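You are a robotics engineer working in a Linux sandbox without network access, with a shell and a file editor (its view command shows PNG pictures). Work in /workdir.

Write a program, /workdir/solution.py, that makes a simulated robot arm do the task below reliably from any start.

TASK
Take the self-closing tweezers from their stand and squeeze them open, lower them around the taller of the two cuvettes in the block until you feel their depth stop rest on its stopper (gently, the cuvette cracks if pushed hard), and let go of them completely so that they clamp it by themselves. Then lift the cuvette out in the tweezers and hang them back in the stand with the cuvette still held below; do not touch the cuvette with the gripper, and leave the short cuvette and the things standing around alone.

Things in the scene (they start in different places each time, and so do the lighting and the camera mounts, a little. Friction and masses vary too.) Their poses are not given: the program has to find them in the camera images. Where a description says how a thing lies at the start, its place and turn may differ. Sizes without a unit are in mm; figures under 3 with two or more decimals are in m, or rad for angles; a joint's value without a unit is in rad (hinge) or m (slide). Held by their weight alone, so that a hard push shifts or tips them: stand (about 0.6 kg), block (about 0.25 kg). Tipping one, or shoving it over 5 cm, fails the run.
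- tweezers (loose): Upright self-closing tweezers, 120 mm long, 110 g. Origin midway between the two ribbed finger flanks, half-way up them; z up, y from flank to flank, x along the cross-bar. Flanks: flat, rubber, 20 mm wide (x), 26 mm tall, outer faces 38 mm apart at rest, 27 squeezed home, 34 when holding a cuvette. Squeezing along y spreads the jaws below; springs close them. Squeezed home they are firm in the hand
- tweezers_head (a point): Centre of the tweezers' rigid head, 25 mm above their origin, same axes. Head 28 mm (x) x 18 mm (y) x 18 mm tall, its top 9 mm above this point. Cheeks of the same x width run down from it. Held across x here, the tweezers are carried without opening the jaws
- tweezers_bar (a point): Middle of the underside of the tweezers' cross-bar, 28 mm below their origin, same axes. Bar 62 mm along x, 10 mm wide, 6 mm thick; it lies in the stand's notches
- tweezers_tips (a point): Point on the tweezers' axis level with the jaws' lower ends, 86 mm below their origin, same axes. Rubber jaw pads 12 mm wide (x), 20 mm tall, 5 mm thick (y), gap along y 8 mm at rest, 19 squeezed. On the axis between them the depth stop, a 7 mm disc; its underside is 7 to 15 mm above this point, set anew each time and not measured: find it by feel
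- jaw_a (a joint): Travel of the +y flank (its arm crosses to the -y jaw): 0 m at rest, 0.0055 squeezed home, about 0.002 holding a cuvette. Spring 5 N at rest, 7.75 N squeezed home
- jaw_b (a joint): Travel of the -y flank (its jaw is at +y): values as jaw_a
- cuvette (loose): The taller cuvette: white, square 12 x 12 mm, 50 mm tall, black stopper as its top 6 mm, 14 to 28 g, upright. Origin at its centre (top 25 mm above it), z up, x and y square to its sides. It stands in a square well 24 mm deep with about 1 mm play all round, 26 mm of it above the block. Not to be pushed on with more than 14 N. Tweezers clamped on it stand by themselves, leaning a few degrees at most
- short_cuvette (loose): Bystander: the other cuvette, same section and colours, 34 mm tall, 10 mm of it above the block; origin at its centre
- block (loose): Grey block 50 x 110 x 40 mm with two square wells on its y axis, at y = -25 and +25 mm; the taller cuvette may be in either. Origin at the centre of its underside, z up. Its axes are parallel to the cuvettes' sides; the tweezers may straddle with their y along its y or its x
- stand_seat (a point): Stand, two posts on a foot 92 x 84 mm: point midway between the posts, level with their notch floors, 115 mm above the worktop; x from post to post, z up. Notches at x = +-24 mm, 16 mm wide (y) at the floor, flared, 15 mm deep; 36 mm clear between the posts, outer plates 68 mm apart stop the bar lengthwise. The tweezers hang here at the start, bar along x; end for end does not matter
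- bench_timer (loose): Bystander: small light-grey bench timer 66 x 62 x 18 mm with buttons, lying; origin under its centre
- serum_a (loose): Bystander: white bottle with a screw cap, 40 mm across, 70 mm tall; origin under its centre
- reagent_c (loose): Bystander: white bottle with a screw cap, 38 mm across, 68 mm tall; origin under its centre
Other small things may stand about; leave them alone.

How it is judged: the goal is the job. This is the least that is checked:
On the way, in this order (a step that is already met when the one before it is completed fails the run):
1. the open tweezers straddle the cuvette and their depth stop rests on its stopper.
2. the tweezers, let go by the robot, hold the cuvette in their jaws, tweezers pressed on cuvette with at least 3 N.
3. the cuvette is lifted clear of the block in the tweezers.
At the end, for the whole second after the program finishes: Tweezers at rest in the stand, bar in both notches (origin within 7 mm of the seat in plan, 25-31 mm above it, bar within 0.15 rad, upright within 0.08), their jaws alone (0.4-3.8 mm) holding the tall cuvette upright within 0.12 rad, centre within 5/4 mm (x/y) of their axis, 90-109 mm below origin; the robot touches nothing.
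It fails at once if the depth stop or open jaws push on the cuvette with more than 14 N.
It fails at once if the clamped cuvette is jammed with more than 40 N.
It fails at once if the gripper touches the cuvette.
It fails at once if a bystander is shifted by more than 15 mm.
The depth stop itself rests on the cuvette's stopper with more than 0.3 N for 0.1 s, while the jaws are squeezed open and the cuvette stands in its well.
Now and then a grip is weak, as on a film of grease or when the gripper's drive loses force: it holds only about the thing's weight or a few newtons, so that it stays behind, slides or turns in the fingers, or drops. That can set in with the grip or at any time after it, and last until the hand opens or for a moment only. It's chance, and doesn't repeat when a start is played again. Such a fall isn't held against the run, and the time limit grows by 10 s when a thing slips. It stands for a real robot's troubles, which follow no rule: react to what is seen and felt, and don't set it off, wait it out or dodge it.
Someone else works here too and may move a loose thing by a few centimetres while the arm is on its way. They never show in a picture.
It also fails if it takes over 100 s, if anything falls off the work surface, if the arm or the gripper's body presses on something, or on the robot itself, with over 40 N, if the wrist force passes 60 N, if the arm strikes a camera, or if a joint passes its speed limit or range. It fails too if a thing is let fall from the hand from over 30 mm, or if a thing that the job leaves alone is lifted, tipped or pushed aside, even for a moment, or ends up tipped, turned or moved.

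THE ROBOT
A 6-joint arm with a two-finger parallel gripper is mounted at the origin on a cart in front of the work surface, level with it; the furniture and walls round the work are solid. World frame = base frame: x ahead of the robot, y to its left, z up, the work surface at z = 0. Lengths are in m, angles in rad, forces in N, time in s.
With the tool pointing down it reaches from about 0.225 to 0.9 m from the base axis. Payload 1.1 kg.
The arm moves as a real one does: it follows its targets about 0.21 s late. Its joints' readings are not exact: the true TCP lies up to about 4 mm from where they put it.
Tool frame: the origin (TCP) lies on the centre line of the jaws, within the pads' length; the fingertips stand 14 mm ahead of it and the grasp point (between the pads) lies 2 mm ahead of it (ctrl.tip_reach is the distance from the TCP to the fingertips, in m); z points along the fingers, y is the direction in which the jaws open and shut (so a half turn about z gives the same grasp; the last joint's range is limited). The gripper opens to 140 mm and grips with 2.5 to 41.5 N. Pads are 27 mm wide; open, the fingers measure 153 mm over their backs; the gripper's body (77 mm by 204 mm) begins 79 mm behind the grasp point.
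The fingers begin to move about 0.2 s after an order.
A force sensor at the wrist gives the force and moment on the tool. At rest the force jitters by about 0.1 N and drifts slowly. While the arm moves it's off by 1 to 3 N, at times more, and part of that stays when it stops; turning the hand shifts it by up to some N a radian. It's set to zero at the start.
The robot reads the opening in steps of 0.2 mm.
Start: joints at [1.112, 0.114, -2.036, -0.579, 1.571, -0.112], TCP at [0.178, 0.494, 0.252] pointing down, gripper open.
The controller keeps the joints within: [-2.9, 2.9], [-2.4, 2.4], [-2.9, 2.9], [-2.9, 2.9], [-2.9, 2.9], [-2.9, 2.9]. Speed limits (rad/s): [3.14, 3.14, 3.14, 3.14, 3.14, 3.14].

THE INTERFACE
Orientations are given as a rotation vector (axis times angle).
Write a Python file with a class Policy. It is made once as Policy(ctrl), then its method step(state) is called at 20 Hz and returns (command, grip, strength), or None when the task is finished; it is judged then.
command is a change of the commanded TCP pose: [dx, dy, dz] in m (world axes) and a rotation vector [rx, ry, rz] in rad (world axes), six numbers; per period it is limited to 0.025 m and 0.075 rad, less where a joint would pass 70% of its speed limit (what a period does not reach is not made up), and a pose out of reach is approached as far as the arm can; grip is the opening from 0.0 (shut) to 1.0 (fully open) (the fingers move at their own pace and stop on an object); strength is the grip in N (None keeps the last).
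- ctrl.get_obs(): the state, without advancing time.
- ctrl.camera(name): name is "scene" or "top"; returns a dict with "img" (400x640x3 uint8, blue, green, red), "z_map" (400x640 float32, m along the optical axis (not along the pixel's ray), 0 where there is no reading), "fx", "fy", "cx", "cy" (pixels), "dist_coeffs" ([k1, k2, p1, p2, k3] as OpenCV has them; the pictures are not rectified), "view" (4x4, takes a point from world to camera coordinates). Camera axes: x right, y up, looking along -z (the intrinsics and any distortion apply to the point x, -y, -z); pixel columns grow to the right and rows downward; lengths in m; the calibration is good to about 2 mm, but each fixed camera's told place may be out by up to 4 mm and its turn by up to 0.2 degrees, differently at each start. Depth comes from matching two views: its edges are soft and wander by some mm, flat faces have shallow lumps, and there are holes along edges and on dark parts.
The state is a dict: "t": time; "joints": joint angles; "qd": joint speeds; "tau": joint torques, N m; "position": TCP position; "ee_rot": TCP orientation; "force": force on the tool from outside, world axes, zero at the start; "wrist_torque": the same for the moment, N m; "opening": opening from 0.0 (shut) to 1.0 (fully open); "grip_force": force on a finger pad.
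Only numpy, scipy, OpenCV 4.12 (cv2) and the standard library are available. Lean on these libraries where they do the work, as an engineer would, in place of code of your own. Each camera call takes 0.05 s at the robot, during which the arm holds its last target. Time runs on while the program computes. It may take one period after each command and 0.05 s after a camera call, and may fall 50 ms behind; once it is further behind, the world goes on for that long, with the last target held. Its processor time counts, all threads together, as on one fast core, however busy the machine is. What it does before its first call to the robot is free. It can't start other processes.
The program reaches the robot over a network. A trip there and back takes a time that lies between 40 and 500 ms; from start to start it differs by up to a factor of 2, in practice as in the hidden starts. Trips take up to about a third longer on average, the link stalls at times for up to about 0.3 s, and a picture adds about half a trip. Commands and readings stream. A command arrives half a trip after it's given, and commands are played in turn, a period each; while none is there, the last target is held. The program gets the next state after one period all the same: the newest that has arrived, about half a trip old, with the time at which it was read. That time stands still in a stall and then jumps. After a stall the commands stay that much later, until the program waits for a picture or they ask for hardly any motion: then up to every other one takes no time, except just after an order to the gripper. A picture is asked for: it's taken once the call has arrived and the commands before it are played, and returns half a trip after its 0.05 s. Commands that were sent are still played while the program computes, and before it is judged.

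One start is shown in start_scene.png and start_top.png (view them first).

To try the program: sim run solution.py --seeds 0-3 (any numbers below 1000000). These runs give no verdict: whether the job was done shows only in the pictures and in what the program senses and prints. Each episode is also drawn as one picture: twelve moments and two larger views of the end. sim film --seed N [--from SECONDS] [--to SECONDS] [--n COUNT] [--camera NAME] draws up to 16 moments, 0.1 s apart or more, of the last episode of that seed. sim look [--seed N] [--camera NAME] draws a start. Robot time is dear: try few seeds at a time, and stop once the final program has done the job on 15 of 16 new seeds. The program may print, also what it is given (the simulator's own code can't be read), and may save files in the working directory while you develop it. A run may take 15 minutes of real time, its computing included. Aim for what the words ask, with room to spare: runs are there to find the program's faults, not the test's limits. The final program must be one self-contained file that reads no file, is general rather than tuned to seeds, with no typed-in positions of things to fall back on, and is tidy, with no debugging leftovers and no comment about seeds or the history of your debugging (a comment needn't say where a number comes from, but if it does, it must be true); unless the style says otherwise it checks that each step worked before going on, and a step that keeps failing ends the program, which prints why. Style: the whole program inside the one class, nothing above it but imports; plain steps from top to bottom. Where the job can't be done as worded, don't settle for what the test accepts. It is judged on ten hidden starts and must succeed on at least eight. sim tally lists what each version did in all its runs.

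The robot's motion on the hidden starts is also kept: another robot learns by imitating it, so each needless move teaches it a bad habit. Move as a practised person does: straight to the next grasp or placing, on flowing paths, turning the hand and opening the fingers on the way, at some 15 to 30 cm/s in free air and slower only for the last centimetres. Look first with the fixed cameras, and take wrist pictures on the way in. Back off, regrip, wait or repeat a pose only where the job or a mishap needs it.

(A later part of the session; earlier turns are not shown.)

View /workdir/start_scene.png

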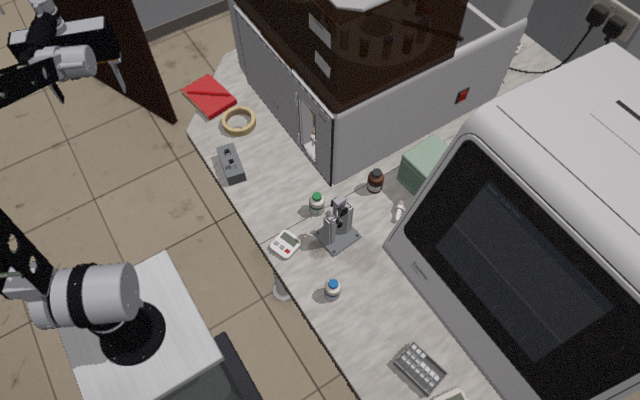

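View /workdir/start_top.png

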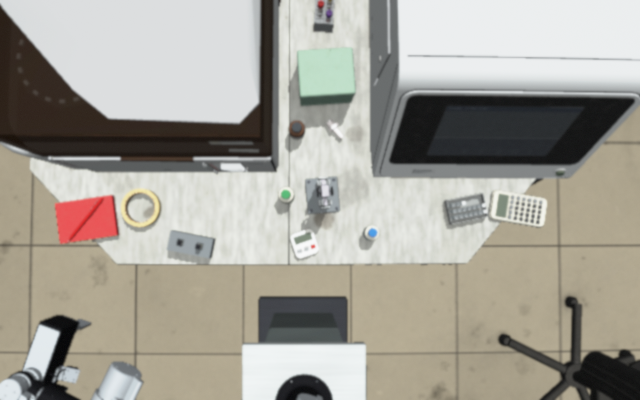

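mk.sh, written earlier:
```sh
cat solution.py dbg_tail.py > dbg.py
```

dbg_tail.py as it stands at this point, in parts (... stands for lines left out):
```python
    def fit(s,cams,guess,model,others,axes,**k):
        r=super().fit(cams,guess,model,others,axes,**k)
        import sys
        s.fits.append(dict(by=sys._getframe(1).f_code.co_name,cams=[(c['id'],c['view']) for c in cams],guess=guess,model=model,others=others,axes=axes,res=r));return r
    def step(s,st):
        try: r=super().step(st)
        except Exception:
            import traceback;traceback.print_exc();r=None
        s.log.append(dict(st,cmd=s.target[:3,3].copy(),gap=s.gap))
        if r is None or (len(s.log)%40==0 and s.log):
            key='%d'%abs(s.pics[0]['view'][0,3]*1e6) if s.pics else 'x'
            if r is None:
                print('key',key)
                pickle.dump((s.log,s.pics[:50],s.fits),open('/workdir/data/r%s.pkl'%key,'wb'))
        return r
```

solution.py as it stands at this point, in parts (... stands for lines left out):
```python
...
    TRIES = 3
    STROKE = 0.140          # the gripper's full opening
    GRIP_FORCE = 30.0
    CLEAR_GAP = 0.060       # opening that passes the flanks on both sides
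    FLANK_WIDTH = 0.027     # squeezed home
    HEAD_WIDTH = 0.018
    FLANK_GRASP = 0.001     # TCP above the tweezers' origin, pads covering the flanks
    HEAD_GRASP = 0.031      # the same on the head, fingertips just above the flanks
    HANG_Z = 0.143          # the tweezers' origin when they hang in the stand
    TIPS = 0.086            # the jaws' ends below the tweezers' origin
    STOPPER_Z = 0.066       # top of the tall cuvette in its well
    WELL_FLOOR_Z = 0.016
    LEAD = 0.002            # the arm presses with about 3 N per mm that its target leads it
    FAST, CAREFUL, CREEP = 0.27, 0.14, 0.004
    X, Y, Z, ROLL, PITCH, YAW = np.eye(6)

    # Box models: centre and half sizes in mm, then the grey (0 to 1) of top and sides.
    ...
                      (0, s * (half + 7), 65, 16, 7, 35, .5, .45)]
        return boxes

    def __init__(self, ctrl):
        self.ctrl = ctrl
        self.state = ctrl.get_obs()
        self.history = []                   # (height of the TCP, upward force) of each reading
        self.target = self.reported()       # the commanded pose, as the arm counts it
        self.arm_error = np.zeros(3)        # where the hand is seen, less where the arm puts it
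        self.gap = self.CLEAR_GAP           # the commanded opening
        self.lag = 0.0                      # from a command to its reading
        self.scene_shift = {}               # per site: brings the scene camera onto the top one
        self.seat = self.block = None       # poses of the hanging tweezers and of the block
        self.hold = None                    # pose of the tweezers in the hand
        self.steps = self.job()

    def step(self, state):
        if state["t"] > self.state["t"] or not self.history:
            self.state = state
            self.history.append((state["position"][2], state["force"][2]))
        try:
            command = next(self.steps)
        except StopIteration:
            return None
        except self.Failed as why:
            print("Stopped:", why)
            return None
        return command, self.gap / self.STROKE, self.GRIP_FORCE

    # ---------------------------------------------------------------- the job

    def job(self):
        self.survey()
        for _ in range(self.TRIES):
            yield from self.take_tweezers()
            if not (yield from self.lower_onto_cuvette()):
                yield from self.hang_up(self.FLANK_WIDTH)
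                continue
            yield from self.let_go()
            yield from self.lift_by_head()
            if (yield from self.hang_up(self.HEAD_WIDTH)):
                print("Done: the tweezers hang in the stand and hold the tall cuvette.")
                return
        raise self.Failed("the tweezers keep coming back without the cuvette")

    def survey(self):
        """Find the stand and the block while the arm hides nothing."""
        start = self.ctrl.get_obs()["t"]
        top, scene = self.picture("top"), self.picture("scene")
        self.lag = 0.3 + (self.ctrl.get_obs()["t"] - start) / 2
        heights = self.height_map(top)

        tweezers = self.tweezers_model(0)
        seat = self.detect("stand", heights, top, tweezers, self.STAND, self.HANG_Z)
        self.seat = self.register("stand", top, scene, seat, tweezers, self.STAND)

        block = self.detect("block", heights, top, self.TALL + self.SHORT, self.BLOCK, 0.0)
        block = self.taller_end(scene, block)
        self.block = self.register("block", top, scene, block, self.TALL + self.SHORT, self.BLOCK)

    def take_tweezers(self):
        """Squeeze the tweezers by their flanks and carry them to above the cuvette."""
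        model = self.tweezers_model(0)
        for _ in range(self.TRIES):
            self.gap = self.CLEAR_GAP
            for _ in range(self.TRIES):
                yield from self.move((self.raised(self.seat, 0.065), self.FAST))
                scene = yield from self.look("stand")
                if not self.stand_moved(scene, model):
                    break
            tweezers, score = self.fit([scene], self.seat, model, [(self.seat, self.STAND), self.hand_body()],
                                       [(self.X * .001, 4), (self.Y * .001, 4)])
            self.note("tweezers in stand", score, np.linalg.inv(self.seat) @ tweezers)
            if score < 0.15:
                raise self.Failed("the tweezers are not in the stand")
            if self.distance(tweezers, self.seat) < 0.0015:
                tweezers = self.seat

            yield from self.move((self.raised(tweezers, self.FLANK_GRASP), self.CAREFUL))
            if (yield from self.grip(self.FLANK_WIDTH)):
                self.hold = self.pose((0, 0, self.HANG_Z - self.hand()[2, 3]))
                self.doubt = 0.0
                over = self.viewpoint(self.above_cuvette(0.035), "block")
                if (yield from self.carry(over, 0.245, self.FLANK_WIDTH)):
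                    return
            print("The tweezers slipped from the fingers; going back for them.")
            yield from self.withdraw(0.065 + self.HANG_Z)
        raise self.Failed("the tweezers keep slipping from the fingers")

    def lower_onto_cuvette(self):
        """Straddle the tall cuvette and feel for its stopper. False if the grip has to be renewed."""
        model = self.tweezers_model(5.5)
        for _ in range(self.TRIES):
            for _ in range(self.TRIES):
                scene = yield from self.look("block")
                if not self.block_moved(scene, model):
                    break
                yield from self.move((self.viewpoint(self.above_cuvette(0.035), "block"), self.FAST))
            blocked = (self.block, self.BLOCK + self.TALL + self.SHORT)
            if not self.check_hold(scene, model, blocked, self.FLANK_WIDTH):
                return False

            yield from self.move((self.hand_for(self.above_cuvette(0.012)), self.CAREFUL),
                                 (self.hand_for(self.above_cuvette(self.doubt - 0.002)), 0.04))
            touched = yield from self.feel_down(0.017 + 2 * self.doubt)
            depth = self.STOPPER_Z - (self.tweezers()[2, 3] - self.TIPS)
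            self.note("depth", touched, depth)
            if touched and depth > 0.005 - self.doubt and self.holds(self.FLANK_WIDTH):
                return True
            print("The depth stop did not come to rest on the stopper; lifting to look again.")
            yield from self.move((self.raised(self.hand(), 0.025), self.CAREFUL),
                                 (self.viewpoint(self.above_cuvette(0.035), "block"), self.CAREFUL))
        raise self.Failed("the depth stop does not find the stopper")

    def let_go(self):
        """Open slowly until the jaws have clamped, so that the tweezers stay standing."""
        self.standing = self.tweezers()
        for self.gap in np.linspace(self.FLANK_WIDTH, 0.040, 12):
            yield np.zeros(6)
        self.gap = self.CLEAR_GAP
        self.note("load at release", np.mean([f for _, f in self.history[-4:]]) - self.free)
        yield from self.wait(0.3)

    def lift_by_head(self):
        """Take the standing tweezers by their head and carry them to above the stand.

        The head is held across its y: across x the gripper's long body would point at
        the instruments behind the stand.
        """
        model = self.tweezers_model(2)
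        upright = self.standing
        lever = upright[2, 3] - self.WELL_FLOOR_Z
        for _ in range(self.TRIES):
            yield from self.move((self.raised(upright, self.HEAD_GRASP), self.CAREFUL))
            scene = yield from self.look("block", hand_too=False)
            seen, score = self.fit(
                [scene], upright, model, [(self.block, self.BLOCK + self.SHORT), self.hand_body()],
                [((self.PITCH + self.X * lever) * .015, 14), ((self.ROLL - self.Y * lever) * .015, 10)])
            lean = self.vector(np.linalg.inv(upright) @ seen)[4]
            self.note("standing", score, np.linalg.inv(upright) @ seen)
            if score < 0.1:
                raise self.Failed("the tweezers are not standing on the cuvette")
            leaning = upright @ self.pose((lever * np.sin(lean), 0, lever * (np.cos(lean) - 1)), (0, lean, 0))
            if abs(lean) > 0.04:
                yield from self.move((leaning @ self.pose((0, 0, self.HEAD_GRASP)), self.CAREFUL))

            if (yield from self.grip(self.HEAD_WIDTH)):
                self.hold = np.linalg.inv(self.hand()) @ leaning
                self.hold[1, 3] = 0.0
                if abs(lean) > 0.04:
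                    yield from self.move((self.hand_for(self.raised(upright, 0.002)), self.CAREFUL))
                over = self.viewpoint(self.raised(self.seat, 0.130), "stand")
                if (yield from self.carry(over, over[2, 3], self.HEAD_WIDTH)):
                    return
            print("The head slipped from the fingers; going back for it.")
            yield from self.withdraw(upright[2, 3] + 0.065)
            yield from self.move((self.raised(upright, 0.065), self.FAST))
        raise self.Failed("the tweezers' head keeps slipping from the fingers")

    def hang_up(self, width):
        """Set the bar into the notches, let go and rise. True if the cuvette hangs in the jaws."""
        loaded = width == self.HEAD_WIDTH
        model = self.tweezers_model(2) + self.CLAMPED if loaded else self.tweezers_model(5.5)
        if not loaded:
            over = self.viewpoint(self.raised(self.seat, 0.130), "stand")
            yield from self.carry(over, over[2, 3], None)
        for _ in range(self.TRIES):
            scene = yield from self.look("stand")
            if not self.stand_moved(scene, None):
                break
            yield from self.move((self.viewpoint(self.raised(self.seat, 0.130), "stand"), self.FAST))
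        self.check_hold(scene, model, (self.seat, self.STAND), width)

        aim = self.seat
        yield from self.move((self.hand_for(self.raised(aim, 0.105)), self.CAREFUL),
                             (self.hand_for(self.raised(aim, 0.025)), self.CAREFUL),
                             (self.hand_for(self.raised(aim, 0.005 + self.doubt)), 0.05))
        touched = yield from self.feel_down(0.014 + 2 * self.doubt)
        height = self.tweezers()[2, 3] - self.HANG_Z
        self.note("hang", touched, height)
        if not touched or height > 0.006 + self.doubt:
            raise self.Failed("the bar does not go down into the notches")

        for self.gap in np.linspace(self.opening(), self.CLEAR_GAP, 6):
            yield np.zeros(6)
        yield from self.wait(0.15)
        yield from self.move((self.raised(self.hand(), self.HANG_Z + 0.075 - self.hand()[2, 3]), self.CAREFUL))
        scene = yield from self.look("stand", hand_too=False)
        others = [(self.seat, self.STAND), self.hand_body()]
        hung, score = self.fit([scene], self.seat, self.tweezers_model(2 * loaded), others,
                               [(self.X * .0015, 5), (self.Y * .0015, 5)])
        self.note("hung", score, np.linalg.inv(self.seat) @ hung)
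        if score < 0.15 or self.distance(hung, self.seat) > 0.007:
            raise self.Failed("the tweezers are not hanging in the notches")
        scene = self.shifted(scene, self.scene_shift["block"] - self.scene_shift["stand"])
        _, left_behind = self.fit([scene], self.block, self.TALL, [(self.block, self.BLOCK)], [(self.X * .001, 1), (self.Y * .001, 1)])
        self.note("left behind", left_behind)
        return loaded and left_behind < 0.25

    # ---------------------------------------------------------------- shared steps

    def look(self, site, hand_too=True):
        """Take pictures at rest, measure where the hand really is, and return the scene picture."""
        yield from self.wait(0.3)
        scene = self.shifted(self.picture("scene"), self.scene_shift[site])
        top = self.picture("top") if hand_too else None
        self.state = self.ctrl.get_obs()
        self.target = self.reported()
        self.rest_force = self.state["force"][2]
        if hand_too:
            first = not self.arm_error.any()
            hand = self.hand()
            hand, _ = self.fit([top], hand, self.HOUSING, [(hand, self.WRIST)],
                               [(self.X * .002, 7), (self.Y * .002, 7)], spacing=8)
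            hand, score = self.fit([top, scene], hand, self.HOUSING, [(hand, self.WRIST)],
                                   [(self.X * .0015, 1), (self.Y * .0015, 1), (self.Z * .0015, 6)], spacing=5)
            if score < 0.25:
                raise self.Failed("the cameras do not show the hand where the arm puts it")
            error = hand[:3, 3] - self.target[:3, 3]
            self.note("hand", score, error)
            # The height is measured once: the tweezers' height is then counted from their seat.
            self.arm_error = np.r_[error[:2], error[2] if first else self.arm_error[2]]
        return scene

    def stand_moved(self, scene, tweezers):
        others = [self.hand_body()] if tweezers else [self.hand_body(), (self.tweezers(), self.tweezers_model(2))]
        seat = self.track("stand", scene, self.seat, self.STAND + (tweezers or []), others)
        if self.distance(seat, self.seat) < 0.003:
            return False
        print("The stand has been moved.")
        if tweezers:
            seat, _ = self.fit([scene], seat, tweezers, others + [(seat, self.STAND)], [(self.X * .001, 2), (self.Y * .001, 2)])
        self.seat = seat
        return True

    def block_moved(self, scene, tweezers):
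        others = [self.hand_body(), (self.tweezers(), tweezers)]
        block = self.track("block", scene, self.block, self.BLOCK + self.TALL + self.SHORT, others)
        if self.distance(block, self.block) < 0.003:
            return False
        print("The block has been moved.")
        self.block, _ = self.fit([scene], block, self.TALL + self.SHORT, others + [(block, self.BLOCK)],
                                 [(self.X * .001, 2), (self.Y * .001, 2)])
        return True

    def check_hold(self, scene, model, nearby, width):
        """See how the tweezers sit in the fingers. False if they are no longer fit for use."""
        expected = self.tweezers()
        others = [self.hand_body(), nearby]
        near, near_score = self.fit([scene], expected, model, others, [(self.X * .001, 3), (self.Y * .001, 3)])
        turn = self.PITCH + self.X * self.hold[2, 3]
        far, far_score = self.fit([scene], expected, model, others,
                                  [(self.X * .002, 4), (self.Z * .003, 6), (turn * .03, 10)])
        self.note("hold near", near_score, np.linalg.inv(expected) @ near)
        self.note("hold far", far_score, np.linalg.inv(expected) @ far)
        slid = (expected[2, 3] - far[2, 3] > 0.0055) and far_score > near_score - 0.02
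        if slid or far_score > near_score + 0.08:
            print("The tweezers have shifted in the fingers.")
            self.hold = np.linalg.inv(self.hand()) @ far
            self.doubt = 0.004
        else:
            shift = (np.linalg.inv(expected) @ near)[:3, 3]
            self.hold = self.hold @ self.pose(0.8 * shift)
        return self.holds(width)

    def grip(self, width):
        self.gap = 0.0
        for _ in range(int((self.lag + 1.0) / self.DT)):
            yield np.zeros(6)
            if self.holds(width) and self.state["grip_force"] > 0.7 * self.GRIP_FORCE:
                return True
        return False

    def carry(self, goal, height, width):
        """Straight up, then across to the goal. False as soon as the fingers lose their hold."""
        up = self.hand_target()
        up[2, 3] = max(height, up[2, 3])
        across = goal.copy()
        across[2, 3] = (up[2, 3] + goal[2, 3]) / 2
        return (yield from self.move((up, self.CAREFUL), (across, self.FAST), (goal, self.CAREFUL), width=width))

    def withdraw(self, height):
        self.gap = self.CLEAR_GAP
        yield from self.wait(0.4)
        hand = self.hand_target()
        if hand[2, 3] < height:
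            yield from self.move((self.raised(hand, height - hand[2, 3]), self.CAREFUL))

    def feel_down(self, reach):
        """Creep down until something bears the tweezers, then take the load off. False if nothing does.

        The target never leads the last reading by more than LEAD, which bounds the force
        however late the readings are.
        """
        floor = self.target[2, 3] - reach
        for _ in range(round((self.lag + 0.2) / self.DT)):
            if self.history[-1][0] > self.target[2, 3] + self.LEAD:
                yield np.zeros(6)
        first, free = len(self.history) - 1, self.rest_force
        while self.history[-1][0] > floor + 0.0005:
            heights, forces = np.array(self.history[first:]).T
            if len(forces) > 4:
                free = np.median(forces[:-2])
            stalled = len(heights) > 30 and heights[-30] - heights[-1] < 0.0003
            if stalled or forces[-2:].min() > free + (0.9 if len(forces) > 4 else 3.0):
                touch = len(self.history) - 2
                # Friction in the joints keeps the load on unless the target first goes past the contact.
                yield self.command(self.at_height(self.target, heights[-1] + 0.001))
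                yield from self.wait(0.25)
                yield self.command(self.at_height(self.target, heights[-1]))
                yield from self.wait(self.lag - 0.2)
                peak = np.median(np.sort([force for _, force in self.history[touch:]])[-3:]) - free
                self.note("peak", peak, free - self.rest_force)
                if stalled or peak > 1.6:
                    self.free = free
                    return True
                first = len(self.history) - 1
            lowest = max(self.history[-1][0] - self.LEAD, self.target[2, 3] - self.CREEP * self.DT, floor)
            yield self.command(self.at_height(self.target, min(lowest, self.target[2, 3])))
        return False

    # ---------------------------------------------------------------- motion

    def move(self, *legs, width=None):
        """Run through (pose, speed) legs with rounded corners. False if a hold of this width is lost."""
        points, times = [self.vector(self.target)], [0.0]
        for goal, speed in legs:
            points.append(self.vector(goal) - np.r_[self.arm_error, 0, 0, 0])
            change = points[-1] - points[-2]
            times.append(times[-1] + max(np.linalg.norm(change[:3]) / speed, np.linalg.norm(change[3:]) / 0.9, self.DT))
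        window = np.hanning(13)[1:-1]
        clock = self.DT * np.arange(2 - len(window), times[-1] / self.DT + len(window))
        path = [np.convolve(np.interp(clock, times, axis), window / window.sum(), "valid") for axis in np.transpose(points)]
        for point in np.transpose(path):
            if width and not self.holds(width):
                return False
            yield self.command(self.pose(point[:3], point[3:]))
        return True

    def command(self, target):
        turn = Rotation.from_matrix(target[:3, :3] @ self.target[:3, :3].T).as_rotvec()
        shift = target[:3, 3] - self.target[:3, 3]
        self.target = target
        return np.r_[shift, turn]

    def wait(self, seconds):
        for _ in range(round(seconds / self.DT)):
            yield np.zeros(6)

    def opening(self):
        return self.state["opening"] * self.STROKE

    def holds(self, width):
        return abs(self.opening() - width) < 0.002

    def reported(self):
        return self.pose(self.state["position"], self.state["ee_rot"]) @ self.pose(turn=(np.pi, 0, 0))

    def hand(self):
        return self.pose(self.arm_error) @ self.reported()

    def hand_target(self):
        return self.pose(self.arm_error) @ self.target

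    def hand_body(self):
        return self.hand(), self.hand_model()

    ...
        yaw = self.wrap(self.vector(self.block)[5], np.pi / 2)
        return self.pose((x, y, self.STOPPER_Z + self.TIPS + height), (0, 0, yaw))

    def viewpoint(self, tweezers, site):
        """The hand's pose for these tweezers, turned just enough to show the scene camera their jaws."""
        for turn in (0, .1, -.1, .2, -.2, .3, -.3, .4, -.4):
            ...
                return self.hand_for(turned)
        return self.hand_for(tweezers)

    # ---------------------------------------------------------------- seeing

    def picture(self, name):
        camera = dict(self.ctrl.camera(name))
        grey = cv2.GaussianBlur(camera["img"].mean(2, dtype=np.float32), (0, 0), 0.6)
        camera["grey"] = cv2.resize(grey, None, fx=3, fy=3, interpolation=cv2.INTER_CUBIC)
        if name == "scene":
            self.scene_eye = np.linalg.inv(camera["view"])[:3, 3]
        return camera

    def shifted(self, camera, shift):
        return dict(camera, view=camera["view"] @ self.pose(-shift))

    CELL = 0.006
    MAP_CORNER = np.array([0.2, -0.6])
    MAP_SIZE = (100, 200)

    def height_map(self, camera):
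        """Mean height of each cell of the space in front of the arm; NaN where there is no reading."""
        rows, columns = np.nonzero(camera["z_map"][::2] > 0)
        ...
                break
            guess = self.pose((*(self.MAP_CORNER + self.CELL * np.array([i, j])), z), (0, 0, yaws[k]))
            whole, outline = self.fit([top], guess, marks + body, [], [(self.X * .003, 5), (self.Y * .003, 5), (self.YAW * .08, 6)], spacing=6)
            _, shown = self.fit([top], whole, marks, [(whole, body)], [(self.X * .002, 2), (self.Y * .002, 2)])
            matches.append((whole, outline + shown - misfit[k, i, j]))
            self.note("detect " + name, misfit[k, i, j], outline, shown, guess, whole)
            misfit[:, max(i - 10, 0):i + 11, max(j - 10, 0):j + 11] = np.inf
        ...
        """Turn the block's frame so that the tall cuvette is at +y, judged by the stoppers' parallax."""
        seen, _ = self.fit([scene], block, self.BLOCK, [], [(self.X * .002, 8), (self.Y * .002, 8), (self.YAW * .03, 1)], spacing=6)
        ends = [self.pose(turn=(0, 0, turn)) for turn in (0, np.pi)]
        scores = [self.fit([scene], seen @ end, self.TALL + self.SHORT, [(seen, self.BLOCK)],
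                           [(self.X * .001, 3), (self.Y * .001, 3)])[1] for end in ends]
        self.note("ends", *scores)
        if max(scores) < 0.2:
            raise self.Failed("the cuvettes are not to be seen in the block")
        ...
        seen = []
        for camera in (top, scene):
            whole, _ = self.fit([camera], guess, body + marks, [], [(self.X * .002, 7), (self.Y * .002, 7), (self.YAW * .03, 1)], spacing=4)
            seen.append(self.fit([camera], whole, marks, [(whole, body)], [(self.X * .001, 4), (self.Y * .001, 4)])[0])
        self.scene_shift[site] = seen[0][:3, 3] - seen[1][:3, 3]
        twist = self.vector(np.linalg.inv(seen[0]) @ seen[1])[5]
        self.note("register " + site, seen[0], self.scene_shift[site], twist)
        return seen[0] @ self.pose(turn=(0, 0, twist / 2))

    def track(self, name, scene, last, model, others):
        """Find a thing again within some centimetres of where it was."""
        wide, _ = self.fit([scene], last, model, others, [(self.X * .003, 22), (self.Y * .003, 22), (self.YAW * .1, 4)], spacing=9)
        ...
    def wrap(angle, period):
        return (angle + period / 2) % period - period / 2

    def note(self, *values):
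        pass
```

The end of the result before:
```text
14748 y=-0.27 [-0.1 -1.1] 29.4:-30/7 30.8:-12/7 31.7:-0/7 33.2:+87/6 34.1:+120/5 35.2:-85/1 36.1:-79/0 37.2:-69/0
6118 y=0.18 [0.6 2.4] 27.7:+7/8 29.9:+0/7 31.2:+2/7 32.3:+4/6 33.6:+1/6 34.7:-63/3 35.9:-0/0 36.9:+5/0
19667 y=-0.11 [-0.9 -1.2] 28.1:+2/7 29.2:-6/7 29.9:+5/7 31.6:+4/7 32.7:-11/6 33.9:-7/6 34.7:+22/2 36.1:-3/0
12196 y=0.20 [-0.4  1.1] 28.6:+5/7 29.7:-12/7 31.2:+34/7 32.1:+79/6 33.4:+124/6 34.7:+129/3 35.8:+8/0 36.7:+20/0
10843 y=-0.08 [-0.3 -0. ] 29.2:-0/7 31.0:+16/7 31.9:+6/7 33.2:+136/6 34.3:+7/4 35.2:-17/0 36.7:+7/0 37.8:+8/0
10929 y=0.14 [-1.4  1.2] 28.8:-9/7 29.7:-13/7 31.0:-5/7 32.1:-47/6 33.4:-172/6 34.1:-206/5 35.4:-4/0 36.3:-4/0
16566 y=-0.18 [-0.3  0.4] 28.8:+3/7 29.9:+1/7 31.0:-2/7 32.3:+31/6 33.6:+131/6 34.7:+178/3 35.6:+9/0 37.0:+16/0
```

```bash
cd /workdir; python3 - <<'E'
s=open('solution.py').read()
a=s.index('    def __init__(self, ctrl):'); b=s.index('    # ---------------------------------------------------------------- motion')
s=s[:a]+'''    def __init__(self, ctrl):
        self.ctrl = ctrl
        self.state = ctrl.get_obs()
        self.history = []                   # (height of the TCP, upward force) of each reading
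        self.rest_force = 0.0               # the upward force when the arm last stood still
        self.lag = 0.0                      # from a command to its reading
        self.target = self.reported()       # the commanded pose, as the arm counts it
        self.gap = self.CLEAR_GAP           # the commanded opening
        self.arm_error = np.zeros(3)        # where the hand is seen, less where the arm puts it
        self.scene_eye = None               # where the scene camera is
        self.scene_shift = {}               # per site: brings the scene camera onto the top one
        self.seat = self.block = None       # poses of the hanging tweezers and of the block
        self.hold = None                    # pose of the tweezers in the hand
        self.doubt = 0.0                    # how unsure their height is after a slip
        self.steps = self.job()

    def step(self, state):
        if state["t"] > self.state["t"] or not self.history:
            self.state = state
            self.history.append((state["position"][2], state["force"][2]))
        try:
            command = next(self.steps)
        except StopIteration:
            return None
        except self.Failed as why:
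            print("Stopped:", why)
            return None
        return command, self.gap / self.STROKE, self.GRIP_FORCE

    # ---------------------------------------------------------------- the job

    def job(self):
        self.survey()
        for _ in range(self.TRIES):
            yield from self.take_tweezers()
            if not (yield from self.lower_onto_cuvette()):
                yield from self.put_back()
                continue
            standing = self.tweezers()
            yield from self.let_go()
            yield from self.lift_by_head(standing)
            scene = yield from self.hang_up(self.tweezers_model(2), self.CLAMPED)
            if not self.cuvette_in_block(scene):
                print("Done: the tweezers hang in the stand and hold the tall cuvette.")
                return
            print("The cuvette stayed in the block.")
        raise self.Failed("the tweezers keep coming back without the cuvette")

    def survey(self):
        """Find the stand and the block while the arm hides nothing."""
        start = self.ctrl.get_obs()["t"]
        top, scene = self.picture("top"), self.picture("scene")
        self.lag = 0.3 + (self.ctrl.get_obs()["t"] - start) / 2
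        self.scene_eye = np.linalg.inv(scene["view"])[:3, 3]
        heights = self.height_map(top)

        tweezers = self.tweezers_model(0)
        seat = self.detect("stand", heights, top, tweezers, self.STAND, self.HANG_Z)
        self.seat = self.register("stand", top, scene, seat, tweezers, self.STAND)

        block = self.detect("block", heights, top, self.TALL + self.SHORT, self.BLOCK, 0.0)
        block = self.taller_end(scene, block)
        self.block = self.register("block", top, scene, block, self.TALL + self.SHORT, self.BLOCK)

    def take_tweezers(self):
        """Squeeze the hanging tweezers open by their flanks."""
        model = self.tweezers_model(0)
        for _ in range(self.TRIES + 1):
            self.gap = self.CLEAR_GAP
            yield from self.travel(self.raised(self.seat, 0.065))
            scene = yield from self.look("stand")
            if self.stand_moved(scene, model, [self.hand_body()]):
                continue
            tweezers = self.see_hanging(scene, model)
            if self.distance(tweezers, self.seat) < 0.0015:
                tweezers = self.seat
            yield from self.move((self.raised(tweezers, self.FLANK_GRASP), self.CAREFUL))
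            if (yield from self.grip(self.FLANK_WIDTH)):
                self.hold, self.doubt = self.pose((0, 0, self.HANG_Z - self.hand()[2, 3])), 0.0
                return
            print("The fingers did not close on the flanks.")
            yield from self.let_go()
        raise self.Failed("the tweezers cannot be squeezed open")

    def lower_onto_cuvette(self):
        """Carry the open tweezers over the tall cuvette and down until their depth stop rests on it.

        False if the fingers lose their hold on the way.
        """
        model = self.tweezers_model(5.5)
        clear = self.HANG_Z + 0.100
        for _ in range(self.TRIES + 1):
            if not (yield from self.travel(self.viewpoint(self.above_cuvette(0.035)), clear, self.FLANK_WIDTH)):
                return False
            clear = 0.0
            scene = yield from self.look("block")
            if not self.holds(self.FLANK_WIDTH):
                return False
            if self.block_moved(scene, [self.hand_body(), (self.tweezers(), model)]):
                continue
            self.see_hold(scene, model, (self.block, self.BLOCK + self.TALL + self.SHORT))

            if not (yield from self.move((self.hand_for(self.above_cuvette(0.012 + self.doubt)), self.CAREFUL),
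                                         (self.hand_for(self.above_cuvette(self.doubt - 0.002)), self.SLOW),
                                         width=self.FLANK_WIDTH)):
                return False
            deepest = self.above_cuvette(-0.019 - self.doubt)
            touched = yield from self.feel_down(deepest)
            straddling = self.STOPPER_Z - (self.tweezers()[2, 3] - self.TIPS) > 0.005 - self.doubt
            if straddling and self.opening() > self.FLANK_WIDTH + 0.002:
                print("The grip gave way and the jaws closed early; squeezing again.")
                yield from self.let_go()
                touched = (yield from self.grip(self.FLANK_WIDTH)) and (yield from self.feel_down(deepest))
            if not self.holds(self.FLANK_WIDTH):
                return False
            if touched and straddling:
                return True
            print("The depth stop did not come to rest on the stopper; lifting to look again.")
        raise self.Failed("the depth stop does not find the stopper")

    def let_go(self):
        """Open slowly until the flanks are free, so that the tweezers get no knock, then wide."""
        for self.gap in np.arange(self.opening(), 0.040, 0.0012):
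            yield np.zeros(6)
        self.gap = self.CLEAR_GAP
        yield from self.wait(0.3)

    def lift_by_head(self, standing):
        """Take the standing tweezers by their head and carry them to above the stand.

        The head is held across its y: across x the gripper's long body would point at
        the instruments behind the stand.
        """
        upright = self.at_height(standing, np.clip(standing[2, 3], *self.STANDING_Z))
        lever = upright[2, 3] - self.WELL_FLOOR_Z
        grasp = self.HEAD_GRASP + self.doubt / 2
        yield from self.move((self.raised(upright, grasp), self.CAREFUL))
        for _ in range(self.TRIES):
            scene = yield from self.look("block", hand_too=False)
            seen, score = self.fit(
                [scene], upright, self.tweezers_model(2), [(self.block, self.BLOCK + self.SHORT), self.hand_body()],
                [((self.PITCH + self.X * lever) * .015, 14), ((self.ROLL - self.Y * lever) * .015, 10)])
            if score < 0.1:
                raise self.Failed("the tweezers are not standing on the cuvette")

            # The closing fingers right a lean along y. One along x they have to follow,
            # though without ever tilting the hand toward the instruments.
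            lean = self.vector(np.linalg.inv(upright) @ seen)[4]
            leaning = upright @ self.pose((lever * np.sin(lean), 0, lever * (np.cos(lean) - 1)), (0, lean, 0))
            if abs(lean) > 0.04:
                yield from self.move((leaning @ self.pose((0, 0, grasp), (0, -max(lean, 0), 0)), self.CAREFUL))
            if (yield from self.grip(self.HEAD_WIDTH)):
                self.hold = np.linalg.inv(self.hand()) @ leaning
                self.hold[1, 3] = 0.0
                if abs(lean) > 0.04:
                    yield from self.move((self.hand_for(self.raised(upright, 0.002)), self.CAREFUL))
                over = self.viewpoint(self.raised(self.seat, self.OVER_STAND))
                if (yield from self.travel(over, width=self.HEAD_WIDTH)):
                    return
                print("The head slipped from the fingers; going back for it.")
                self.gap = self.CLEAR_GAP
                yield from self.travel(self.raised(upright, grasp), upright[2, 3] + 0.075)
            else:
                print("The fingers did not close on the head.")
                if self.opening() > self.HEAD_WIDTH:
                    grasp += 0.003
                yield from self.let_go()
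                yield from self.move((self.raised(upright, grasp), self.CAREFUL))
        raise self.Failed("the tweezers cannot be held by their head")

    def hang_up(self, model, load):
        """From above the stand, set the bar into the notches, let go and rise. Returns the last picture."""
        for attempt in range(self.TRIES + 1):
            if attempt:
                yield from self.travel(self.viewpoint(self.raised(self.seat, self.OVER_STAND)))
            scene = yield from self.look("stand")
            if self.empty_handed():
                break
            if self.stand_moved(scene, [], [self.hand_body(), (self.tweezers(), model + load)]):
                continue
            self.see_hold(scene, model + load, (self.seat, self.STAND))

            legs = [(self.hand_for(self.raised(self.seat, height)), speed) for height, speed in
                    ((0.105, self.CAREFUL), (0.022 + self.doubt, self.CAREFUL), (0.004 + self.doubt, self.SLOW))]
            touched = ((yield from self.move(*legs, width=self.opening()))
                       and (yield from self.feel_down(self.raised(self.seat, -0.008 - self.doubt))))
            if self.empty_handed() or touched and self.tweezers()[2, 3] < self.HANG_Z + 0.006 + self.doubt:
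                break
            print("The bar did not come to rest in the notches; lifting to look again.")
            self.doubt += 0.003
        else:
            raise self.Failed("the bar does not go down into the notches")

        self.gap = self.CLEAR_GAP
        yield from self.wait(0.25)
        yield from self.move((self.raised(self.seat, 0.075), self.CAREFUL))
        scene = yield from self.look("stand", hand_too=False)
        self.see_hanging(scene, model)
        return scene

    def put_back(self):
        """After a slip, hang up the tweezers if they are still in the hand, so as to grip them afresh."""
        yield from self.wait(self.lag)
        if self.empty_handed():
            print("The tweezers slipped from the fingers; going back for them.")
            return
        print("The fingers lost their hold on the flanks; hanging the tweezers up to grip them again.")
        travel = np.clip(500 * (0.038 - self.opening()), 0, 5.5)
        if self.holds(self.HEAD_WIDTH):
            self.hold, travel = self.pose((0, 0, -self.HEAD_GRASP)), 0
        self.doubt = 0.006
        yield from self.travel(self.viewpoint(self.raised(self.seat, self.OVER_STAND)))
        yield from self.hang_up(self.tweezers_model(travel), [])

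    # ---------------------------------------------------------------- checks by sight

    def look(self, site, hand_too=True):
        """Take pictures at rest, measure where the hand really is, and return the scene picture."""
        yield from self.wait(0.35 if hand_too else 0.2)
        top = self.picture("top") if hand_too else None
        scene = self.shifted(self.picture("scene"), self.scene_shift[site])
        self.state = self.ctrl.get_obs()
        if hand_too:
            self.target, self.rest_force = self.reported(), self.state["force"][2]
            hand = self.hand()
            hand, _ = self.fit([top], hand, self.HOUSING, [(hand, self.WRIST)],
                               [(self.X * .002, 7), (self.Y * .002, 7)], spacing=8)
            hand, score = self.fit([top, scene], hand, self.HOUSING, [(hand, self.WRIST)],
                                   [(self.X * .0015, 1), (self.Y * .0015, 1), (self.Z * .0015, 6)], spacing=5)
            if score < 0.2:
                raise self.Failed("the cameras do not show the hand where the arm puts it")
            error = hand[:3, 3] - self.target[:3, 3]
            # Once the tweezers have been held, heights are counted from their seat.
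            self.arm_error = np.r_[error[:2], error[2] if self.hold is None else self.arm_error[2]]
        return scene

    def stand_moved(self, scene, tweezers, others):
        seat = self.track("stand", scene, self.seat, self.STAND + tweezers, others)
        if self.distance(seat, self.seat) < 0.004:
            return False
        print("The stand has been moved.")
        self.seat = self.centre(scene, seat, tweezers, self.STAND, others)[0] if tweezers else seat
        return True

    def block_moved(self, scene, others):
        block = self.track("block", scene, self.block, self.BLOCK + self.TALL + self.SHORT, others)
        if self.distance(block, self.block) < 0.003:
            return False
        print("The block has been moved.")
        self.block = self.centre(scene, block, self.TALL + self.SHORT, self.BLOCK, others)[0]
        return True

    def see_hanging(self, scene, model):
        """The pose of the tweezers, which must be hanging in the notches."""
        tweezers, score = self.centre(scene, self.seat, model, self.STAND, [self.hand_body()])
        if score < 0.12:
            raise self.Failed("the tweezers are not hanging in the stand")
        return tweezers

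    def see_hold(self, scene, model, nearby):
        """Correct how the tweezers sit in the fingers: a little aside, or slid and turned."""
        expected = self.tweezers()
        others = [self.hand_body(), nearby]
        aside, aside_score = self.fit([scene], expected, model, others, [(self.X * .001, 3), (self.Y * .001, 3)])
        swing = self.PITCH + self.X * self.hold[2, 3]
        slid, slid_score = self.fit([scene], expected, model, others,
                                    [(self.X * .002, 4), (self.Z * .003, 7), (swing * .03, 10)])
        if max(aside_score, slid_score) < 0.12:
            raise self.Failed("the tweezers are not to be seen in the hand")
        sunk = expected[2, 3] - slid[2, 3] > 0.0055
        if slid_score > aside_score + (-0.02 if sunk else 0.08):
            print("The tweezers have shifted in the fingers.")
            self.hold, self.doubt = np.linalg.inv(self.hand()) @ slid, max(self.doubt, 0.004)
        else:
            self.hold = self.hold @ self.pose(0.75 * (np.linalg.inv(expected) @ aside)[:3, 3])

    def cuvette_in_block(self, scene):
        """Whether the tall cuvette's place looks more like its stopper than like an empty well."""
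        scene = self.shifted(scene, self.scene_shift["block"] - self.scene_shift["stand"])
        full, empty = (self.fit([scene], self.block, model, [(self.block, self.BLOCK)],
                                [(self.X * .0007, 0), (self.Y * .0007, 0)])[1] for model in (self.TALL, self.WELL))
        return full > max(empty + 0.1, 0.3)

    # ---------------------------------------------------------------- checks by feel

    def grip(self, width):
        """Close the fingers; true if they hold something this wide firmly. A weak grip is renewed."""
        for attempt in range(self.TRIES):
            if attempt:
                print("The grip is weak; opening and closing again.")
                yield from self.let_go()
            self.gap = 0.0
            for _ in range(round((self.lag + 0.9) / self.DT)):
                yield np.zeros(6)
                firm = self.state["grip_force"] > 0.7 * self.GRIP_FORCE
                if firm and self.holds(width):
                    return True
            if firm or self.empty_handed():
                break
        return False

    def feel_down(self, lowest):
        """Creep down until something bears the tweezers, then take the load off.

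        False if they get to the pose lowest untouched. The target never leads the last
        reading by more than LEAD, which bounds the force however late the readings are.
        """
        floor = self.hand_for(lowest)[2, 3] - self.arm_error[2]
        for _ in range(round((self.lag + 0.2) / self.DT)):
            if self.history[-1][0] > self.target[2, 3] + self.LEAD:
                yield np.zeros(6)
        first = len(self.history) - 1
        while self.history[-1][0] > floor + 0.0005 and not self.empty_handed():
            heights, forces = np.array(self.history[first:]).T
            free, rise = (np.median(forces[:-2]), 0.9) if len(forces) > 4 else (self.rest_force, 3.0)
            stalled = len(heights) > 30 and heights[-30] - heights[-1] < 0.0003
            if stalled or forces[-2:].min() > free + rise:
                touch = len(self.history) - 2
                # Friction in the joints keeps the load on unless the target first goes past the contact.
                yield self.command(self.at_height(self.target, heights[-1] + 0.001))
                yield from self.wait(0.25)
                yield self.command(self.at_height(self.target, heights[-1]))
                yield from self.wait(self.lag - 0.2)
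                peak = np.median(sorted(force for _, force in self.history[touch:])[-3:])
                if stalled or peak > free + 1.6:
                    return True
                first = len(self.history) - 1
            height = max(self.history[-1][0] - self.LEAD, self.target[2, 3] - self.CREEP * self.DT, floor)
            yield self.command(self.at_height(self.target, min(height, self.target[2, 3])))
        return False

    def opening(self):
        return self.state["opening"] * self.STROKE

    def holds(self, width):
        return abs(self.opening() - width) < 0.002

    def empty_handed(self):
        return self.opening() < 0.008

'''+s[b:]
a=s.index('    def move(self'); b=s.index('    def command(self')
s=s[:a]+'''    def travel(self, goal, clear=0.0, width=None):
        """Up to the goal's height or to clear, across, and down onto the goal."""
        here = self.pose(self.arm_error) @ self.target
        height = max(here[2, 3], goal[2, 3], clear)
        return (yield from self.move((self.at_height(here, height), self.CAREFUL),
                                     (self.at_height(goal, max((height + goal[2, 3]) / 2, clear - 0.03)), self.FAST),
                                     (goal, self.CAREFUL), width=width))

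    def move(self, *legs, width=None):
        """Run through (pose, speed) legs with rounded corners. False if a hold of this width is lost."""
        points, times = [self.vector(self.target)], [0.0]
        for goal, speed in legs:
            points.append(self.vector(goal) - np.r_[self.arm_error, 0, 0, 0])
            change = points[-1] - points[-2]
            times.append(times[-1] + max(np.linalg.norm(change[:3]) / speed,
                                         np.linalg.norm(change[3:]) / self.TURN_RATE, 0.001))
        window = np.hanning(13)[1:-1]
        clock = self.DT * np.arange(1 - len(window), times[-1] / self.DT + len(window))
        path = np.transpose([np.convolve(np.interp(clock, times, axis), window / window.sum(), "valid")
                             for axis in np.transpose(points)])
        for last, point in zip(path, path[1:]):
            if width and not self.holds(width):
                for braking in last + np.outer((0.8, 1.4, 1.8, 2.0), point - last):
                    yield self.command(self.pose(braking[:3], braking[3:]))
                return False
            yield self.command(self.pose(point[:3], point[3:]))
        return True

'''+s[b:]
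a=s.index('    def opening(self):',s.index('    def wait(self')); b=s.index('    def reported(self')
s=s[:a]+s[b:]
s=s.replace('''    def hand_target(self):
        return self.pose(self.arm_error) @ self.target

''','')
a=s.index('    def viewpoint(self'); b=s.index('    # ---------------------------------------------------------------- seeing')
s=s[:a]+'''    def viewpoint(self, tweezers):
        """The hand's pose for these tweezers, turned back just enough to show the scene camera their jaws."""
        for turn in np.linspace(0, -self.vector(tweezers)[5], 6):
            turned = tweezers @ self.pose(turn=(0, 0, turn))
            jaws = self.transform(turned, np.array([[0.008, y, -0.07] for y in (-0.014, 0.014)]))
            _, distance = self.cast(self.scene_eye, jaws, [(self.hand_for(turned), self.HOUSING)])
            if np.isinf(distance).all():
                break
        return self.hand_for(turned)

'''+s[b:]
s=s.replace('''        if name == "scene":
            self.scene_eye = np.linalg.inv(camera["view"])[:3, 3]
''','')
s=s.replace('''    CELL = 0.006
    MAP_CORNER = np.array([0.2, -0.6])
    MAP_SIZE = (100, 200)

''','')
s=s.replace('''    FAST, CAREFUL, CREEP = 0.27, 0.14, 0.004
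''','''    FAST, CAREFUL, SLOW, CREEP = 0.27, 0.15, 0.045, 0.004     # m/s
    TURN_RATE = 0.9         # rad/s
    CELL, MAP_CORNER, MAP_SIZE = 0.006, np.array([0.2, -0.6]), (100, 200)   # height map of the space in reach
''')
s=s.replace('CLEAR_GAP = 0.060       # opening that passes the flanks on both sides','CLEAR_GAP = 0.074       # opening that clears the flanks, also of leaning tweezers')
s=s.replace('''    TIPS = 0.086''','''    STANDING_Z = (0.137, 0.145)     # the same on the cuvette, over the depth stop's range
    OVER_STAND = 0.130      # lift above the seat at which a clamped cuvette clears the posts
    TIPS = 0.086''')
s=s.replace('''    CLAMPED =''','''    WELL = [(0, 25, 40, 7, 7, .1, .25, .25)]
    CLAMPED =''')
s=s.replace('''            _, shown = self.fit([top], whole, marks, [(whole, body)], [(self.X * .002, 2), (self.Y * .002, 2)])
''','''            _, shown = self.centre(top, whole, marks, body)
''')
s=s.replace('''        scores = [self.fit([scene], seen @ end, self.TALL + self.SHORT, [(seen, self.BLOCK)],
                           [(self.X * .001, 3), (self.Y * .001, 3)])[1] for end in ends]
''','''        scores = [self.centre(scene, seen @ end, self.TALL + self.SHORT, self.BLOCK)[1] for end in ends]
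''')
s=s.replace('''self.fit([camera], whole, marks, [(whole, body)], [(self.X * .001, 4), (self.Y * .001, 4)])[0])''','''self.centre(camera, whole, marks, body)[0])''')
s=s.replace('''    def track(self''','''    def centre(self, camera, guess, marks, body, others=()):
        """Fit the dark marks of a thing within a few mm, and say how well they show."""
        return self.fit([camera], guess, marks, [(guess, body), *others], [(self.X * .001, 4), (self.Y * .001, 4)])

    def track(self''')
s=s.replace('''

    def note(self, *values):
        pass
''','\n')
s=''.join(l for l in s.splitlines(True) if 'self.note(' not in l)
open('solution.py','w').write(s)

t=open('dbg_tail.py').read()
t=t.replace('''axes=axes,res=r));return r''','''axes=axes,res=r))
        by=sys._getframe(1).f_code.co_name
        if by=='centre': by=sys._getframe(2).f_code.co_name
        if by in('see_hold','lift_by_head','see_hanging') or by=='<genexpr>': s.note(by,r[1],np.linalg.inv(guess)@r[0])
        return r
    def survey(s):
        super().survey();s.note('survey',s.seat,s.block,*s.scene_shift.values(),s.lag)
    def track(s,name,scene,last,*a):
        r=super().track(name,scene,last,*a);s.note('track '+name,s.arm_error,s.fits[-1]['res'][1],s.fits[-2]['res'][1],np.linalg.inv(last)@r);return r
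    def feel_down(s,low):
        n=len(s.history);r=yield from super().feel_down(low)
        s.note('feel',r,'%.1f'%(s.tweezers()[2,3]*1e3),max(f for _,f in s.history[n-1:])-s.rest_force);return r''')
open('dbg_tail.py','w').write(t)
E
sh mk.sh; rm data/r*; sim run dbg.py --seeds 106,111,132,123,127,110,117,122 | grep -v -e drawn -e genexpr
```

```text
seed 106: ran (32.66 s, 0.98 s of it while the program computed)
  peaks (forces smoothed over 0.04 s; joint_speed as a share of its limit): {'wrist_N': 6.16, 'joint_speed': 0.24}
  printed:
    0.0 survey [484.6 -194.1 143.0 | 0.000 0.000 -0.022] [416.7 248.7 0.0 | 0.000 0.000 -0.086] (-4.5 -3.6 0.0) (-3.2 -5.8 0.0) 0.7
    5.9 track stand (-1.2 -1.6 -0.0) 0.2299 0.229 [-0.0 -0.3 0.0 | 0.000 0.000 0.007]
    5.9 see_hanging 0.3201 [0.3 -1.0 0.0 | 0.000 0.000 -0.000]
    12.4 track block (-1.0 -0.9 -0.0) 0.3802 0.3802 [0.3 -0.7 0.0 | 0.000 0.000 0.007]
    12.4 see_hold 0.3965 [-0.1 1.3 0.0 | -0.000 0.000 -0.000]
    12.4 see_hold 0.3996 [-0.4 0.0 1.5 | -0.000 -0.002 -0.000]
    17.2 feel 1 142.9 7.473
    19.4 lift_by_head 0.3358 [0.2 0.5 0.0 | -0.004 0.002 0.000]
    24.7 track stand (-1.2 -1.4 -0.0) 0.2215 0.2205 [-0.7 0.2 0.0 | 0.000 0.000 0.002]
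    24.7 see_hold 0.3417 [-0.1 -1.1 0.0 | -0.000 0.000 0.000]
    24.7 see_hold 0.3455 [0.9 -0.0 -3.5 | 0.000 0.005 0.000]
    29.5 feel 1 143 8.158
    31.2 see_hanging 0.2545 [0.5 -1.3 0.0 | 0.000 0.000 -0.000]
    Done: the tweezers hang in the stand and hold the tall cuvette.
    key 30774
seed 111: ran (42.29 s, 1.07 s of it while the program computed)
  peaks (forces smoothed over 0.04 s; joint_speed as a share of its limit): {'wrist_N': 5.88, 'joint_speed': 0.19}
  printed:
    0.0 survey [500.0 90.1 143.0 | 0.000 0.000 0.121] [393.1 -341.6 0.0 | 0.000 0.000 0.038] (0.9 -3.4 0.0) (-2.7 -2.1 0.0) 0.7
    5.0 track stand (1.7 -1.8 -0.5) 0.2114 0.2098 [-0.1 -0.7 0.0 | 0.000 0.000 0.010]
    5.0 see_hanging 0.2778 [-0.1 -0.7 0.0 | 0.000 0.000 -0.000]
    11.3 track block (-0.3 -2.4 -0.5) 0.1452 0.6123 [59.5 -5.7 0.0 | 0.000 0.000 0.005]
    The block has been moved.
    13.3 track block (-0.7 -2.5 -0.5) 0.06314 0.2441 [-55.7 9.7 0.0 | 0.000 0.000 0.014]
    The block has been moved.
    15.4 track block (-0.1 -2.5 -0.5) 0.2211 0.2211 [-0.4 -0.1 0.0 | 0.000 0.000 -0.001]
    15.4 see_hold 0.3044 [-3.0 -2.0 0.0 | 0.000 0.000 -0.000]
    15.4 see_hold 0.3345 [-1.2 -0.0 -11.2 | 0.000 0.003 -0.000]
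    The tweezers have shifted in the fingers.
    24.9 feel 1 129.7 4.005
    27.2 lift_by_head 0.3085 [-1.3 -0.1 -0.0 | 0.001 -0.011 -0.000]
    32.3 track stand (0.9 -3.5 -0.5) 0.1449 0.1449 [-0.6 -0.8 0.0 | 0.000 0.000 -0.005]
    32.3 see_hold 0.3677 [4.0 3.4 0.0 | -0.000 0.000 -0.000]
    32.3 see_hold 0.3746 [2.6 0.0 5.7 | 0.000 0.002 0.000]
    39.1 feel 1 139.3 7.051
    40.9 see_hanging 0.2212 [-0.0 -2.2 0.0 | 0.000 0.000 -0.000]
    Done: the tweezers hang in the stand and hold the tall cuvette.
    key 30086
seed 132: ran (29.71 s, 0.89 s of it while the program computed)
  peaks (forces smoothed over 0.04 s; joint_speed as a share of its limit): {'wrist_N': 5.35, 'joint_speed': 0.23}
  printed:
    0.0 survey [487.0 -134.0 143.0 | 0.000 0.000 0.309] [417.1 204.7 0.0 | 0.000 0.000 0.313] (3.2 -1.9 0.0) (1.9 -5.1 0.0) 0.5875
    5.3 track stand (4.5 -2.5 0.4) 0.2021 0.1994 [-0.2 0.1 0.0 | 0.000 0.000 0.007]
    5.3 see_hanging 0.3441 [0.0 0.0 0.0 | 0.000 0.000 0.000]
    10.9 track block (3.0 -3.2 0.4) 0.4215 0.4216 [-0.6 -1.4 0.0 | 0.000 0.000 -0.007]
    10.9 see_hold 0.3463 [-0.1 -0.1 0.0 | -0.000 0.000 -0.000]
    10.9 see_hold 0.3543 [-0.3 0.0 0.1 | 0.000 -0.016 -0.000]
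    15.9 feel 1 140.1 6.373
    18.1 lift_by_head 0.3146 [3.3 -0.5 0.0 | 0.004 0.026 -0.000]
    22.6 track stand (4.3 -2.3 0.4) 0.1501 0.1471 [-0.6 0.2 0.0 | 0.000 0.000 0.001]
    22.6 see_hold 0.4414 [-2.5 -1.0 0.0 | 0.000 -0.000 0.000]
    22.6 see_hold 0.4427 [-1.4 0.0 -3.4 | 0.000 -0.019 -0.000]
    26.7 feel 1 143.2 3.686
    28.3 see_hanging 0.3287 [-1.3 -1.0 0.0 | 0.000 0.000 0.000]
    Done: the tweezers hang in the stand and hold the tall cuvette.
    key 35102
seed 123: ran (32.14 s, 0.88 s of it while the program computed)
  peaks (forces smoothed over 0.04 s; joint_speed as a share of its limit): {'wrist_N': 6.71, 'joint_speed': 0.26}
  printed:
    0.0 survey [440.4 -267.0 143.0 | 0.000 0.000 -0.246] [534.8 247.9 0.0 | 0.000 0.000 -0.130] (4.6 5.0 0.0) (2.6 3.9 0.0) 0.6459
    5.9 track stand (3.9 4.5 1.8) 0.2466 0.2469 [-0.2 -0.1 0.0 | 0.000 0.000 0.000]
    5.9 see_hanging 0.3635 [0.8 -0.2 0.0 | 0.000 0.000 0.000]
    12.4 track block (2.7 5.2 1.8) 0.4528 0.4527 [-0.4 -0.7 0.0 | 0.000 0.000 -0.006]
    12.4 see_hold 0.3558 [-1.3 1.9 0.0 | -0.000 0.000 0.000]
    12.4 see_hold 0.3629 [-1.6 -0.0 2.1 | -0.000 0.012 0.000]
    16.9 feel 1 143.5 6.723
    19.1 lift_by_head 0.3864 [0.7 1.3 0.0 | -0.010 0.005 -0.000]
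    24.5 track stand (3.9 4.6 1.8) 0.2562 0.2561 [-0.5 0.0 0.0 | 0.000 0.000 0.000]
    24.5 see_hold 0.3567 [0.4 -0.6 0.0 | -0.000 0.000 -0.000]
    24.5 see_hold 0.3633 [0.7 0.0 -2.0 | -0.000 0.002 -0.000]
    29.0 feel 1 143 7.324
    30.7 see_hanging 0.265 [0.7 -0.8 0.0 | 0.000 0.000 0.000]
    Done: the tweezers hang in the stand and hold the tall cuvette.
    key 9008
seed 127: ran (34.37 s, 0.88 s of it while the program computed)
  peaks (forces smoothed over 0.04 s; joint_speed as a share of its limit): {'wrist_N': 5.82, 'joint_speed': 0.18}
  printed:
    0.0 survey [514.9 183.5 143.0 | 0.000 0.000 0.334] [517.0 -254.6 0.0 | 0.000 0.000 0.259] (4.7 4.4 0.0) (3.4 3.6 0.0) 0.6
    4.4 track stand (1.5 3.2 0.4) 0.2096 0.2099 [0.4 0.6 0.0 | 0.000 0.000 -0.001]
    4.4 see_hanging 0.1992 [0.3 0.3 0.0 | 0.000 0.000 0.000]
    10.2 track block (1.5 2.3 0.4) 0.4173 0.4174 [-0.3 -0.0 0.0 | 0.000 0.000 -0.002]
    10.2 see_hold 0.2849 [-1.4 -1.2 0.0 | -0.000 0.000 -0.000]
    10.2 see_hold 0.2824 [1.0 -0.0 -7.3 | -0.000 -0.002 -0.000]
    The tweezers have shifted in the fingers.
    18.0 feel 1 132.8 7.417
    20.3 lift_by_head 0.2214 [-0.6 0.4 0.0 | -0.004 -0.005 -0.000]
    25.0 track stand (0.8 1.5 0.4) 0.1952 0.1955 [0.3 0.6 0.0 | 0.000 0.000 -0.004]
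    25.0 see_hold 0.348 [3.4 4.0 0.0 | 0.000 -0.000 0.000]
    25.0 see_hold 0.3326 [0.1 -0.0 5.8 | -0.000 0.001 0.000]
    31.3 feel 1 140 6.767
    33.0 see_hanging 0.2127 [-1.6 -2.0 0.0 | 0.000 0.000 0.000]
    Done: the tweezers hang in the stand and hold the tall cuvette.
    key 14955
seed 110: ran (32.5 s, 0.88 s of it while the program computed)
  peaks (forces smoothed over 0.04 s; joint_speed as a share of its limit): {'wrist_N': 7.48, 'joint_speed': 0.23}
  printed:
    0.0 survey [441.7 -74.2 143.0 | 0.000 0.000 0.014] [427.9 180.4 0.0 | -0.000 -0.000 -3.034] (-6.7 -0.4 0.0) (-7.2 0.0 0.0) 0.7583
    5.6 track stand (-4.5 0.0 -3.1) 0.2796 0.2789 [-0.1 -0.1 0.0 | 0.000 0.000 -0.011]
    5.6 see_hanging 0.3512 [0.3 0.0 0.0 | 0.000 0.000 -0.000]
    11.2 track block (-5.0 0.3 -3.1) 0.4859 0.4864 [-0.3 0.1 0.0 | 0.000 0.000 -0.000]
    11.2 see_hold 0.4709 [-0.5 -0.0 0.0 | -0.000 -0.000 -0.000]
    11.2 see_hold 0.471 [-0.5 -0.0 -0.1 | 0.000 -0.001 -0.000]
    17.6 feel 1 138.2 8.581
    19.9 lift_by_head 0.3805 [0.9 -0.6 0.0 | 0.005 0.007 0.000]
    24.3 track stand (-4.6 0.6 -3.1) 0.2469 0.2471 [-0.5 -0.2 0.0 | 0.000 0.000 -0.014]
    24.3 see_hold 0.3611 [-0.8 -1.8 0.0 | -0.000 0.000 0.000]
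    24.3 see_hold 0.3739 [0.1 0.0 -3.8 | 0.000 -0.012 0.000]
    29.2 feel 1 143.1 8.404
    31.1 see_hanging 0.3161 [0.5 -0.7 0.0 | 0.000 0.000 -0.000]
    Done: the tweezers hang in the stand and hold the tall cuvette.
    key 17610
seed 117: ran (24.77 s, 0.92 s of it while the program computed)
  peaks (forces smoothed over 0.04 s; joint_speed as a share of its limit): {'wrist_N': 4.82, 'joint_speed': 0.25}
  printed:
    0.0 survey [416.5 127.9 143.0 | 0.000 0.000 -0.103] [522.2 -139.3 0.0 | -0.000 -0.000 -2.981] (3.9 5.0 0.0) (2.4 2.6 0.0) 0.5666
    4.2 track stand (-1.1 2.4 2.0) 0.1367 0.1436 [-0.2 1.2 0.0 | 0.000 0.000 0.010]
    4.2 see_hanging 0.258 [0.0 1.7 0.0 | 0.000 0.000 -0.000]
    9.6 track block (0.0 2.5 2.0) 0.2869 0.2869 [0.7 0.3 0.0 | 0.000 0.000 0.008]
    9.6 see_hold 0.2989 [-3.5 -2.4 -0.0 | -0.000 -0.000 0.000]
    9.6 see_hold 0.3004 [-0.1 0.0 -8.6 | -0.000 0.011 0.000]
    The tweezers have shifted in the fingers.
    16.7 feel 1 135.1 5.92
    18.8 lift_by_head 0.3555 [-0.2 0.7 0.0 | -0.006 -0.002 0.000]
    Stopped: the stand is no longer to be seen
    key 6298
seed 122: ran (30.61 s, 1.08 s of it while the program computed)
  peaks (forces smoothed over 0.04 s; joint_speed as a share of its limit): {'wrist_N': 7.01, 'joint_speed': 0.2}
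  printed:
    0.0 survey [438.7 125.5 143.0 | 0.000 0.000 -0.231] [470.7 -235.5 0.0 | 0.000 0.000 -0.436] (-3.7 -2.8 0.0) (-3.8 -2.7 0.0) 0.6542
    4.6 track stand (-2.7 0.2 -2.9) 0.2587 0.2598 [-0.2 0.4 0.0 | 0.000 0.000 0.006]
    4.6 see_hanging 0.4042 [-0.3 1.0 0.0 | 0.000 0.000 0.000]
    10.5 track block (-2.4 -1.3 -2.9) 0.4132 0.4096 [0.1 0.4 0.0 | 0.000 0.000 0.002]
    10.5 see_hold 0.3614 [-0.9 -1.4 0.0 | 0.000 0.000 0.000]
    10.5 see_hold 0.3668 [-0.2 -0.0 -3.7 | -0.000 0.008 0.000]
    15.8 feel 1 140.2 7.478
    18.1 lift_by_head 0.3005 [0.9 0.2 0.0 | -0.002 0.007 -0.000]
    22.8 track stand (-2.5 -1.1 -2.9) 0.2218 0.2224 [-0.2 0.2 0.0 | 0.000 0.000 0.012]
    22.8 see_hold 0.4881 [-0.9 1.4 0.0 | -0.000 0.000 0.000]
    22.8 see_hold 0.4495 [-1.1 0.0 1.4 | -0.000 0.002 0.000]
    27.5 feel 1 143 8.619
    29.2 see_hanging 0.3599 [0.0 0.6 0.0 | 0.000 0.000 0.000]
    Done: the tweezers hang in the stand and hold the tall cuvette.
    key 2266
8 run
```

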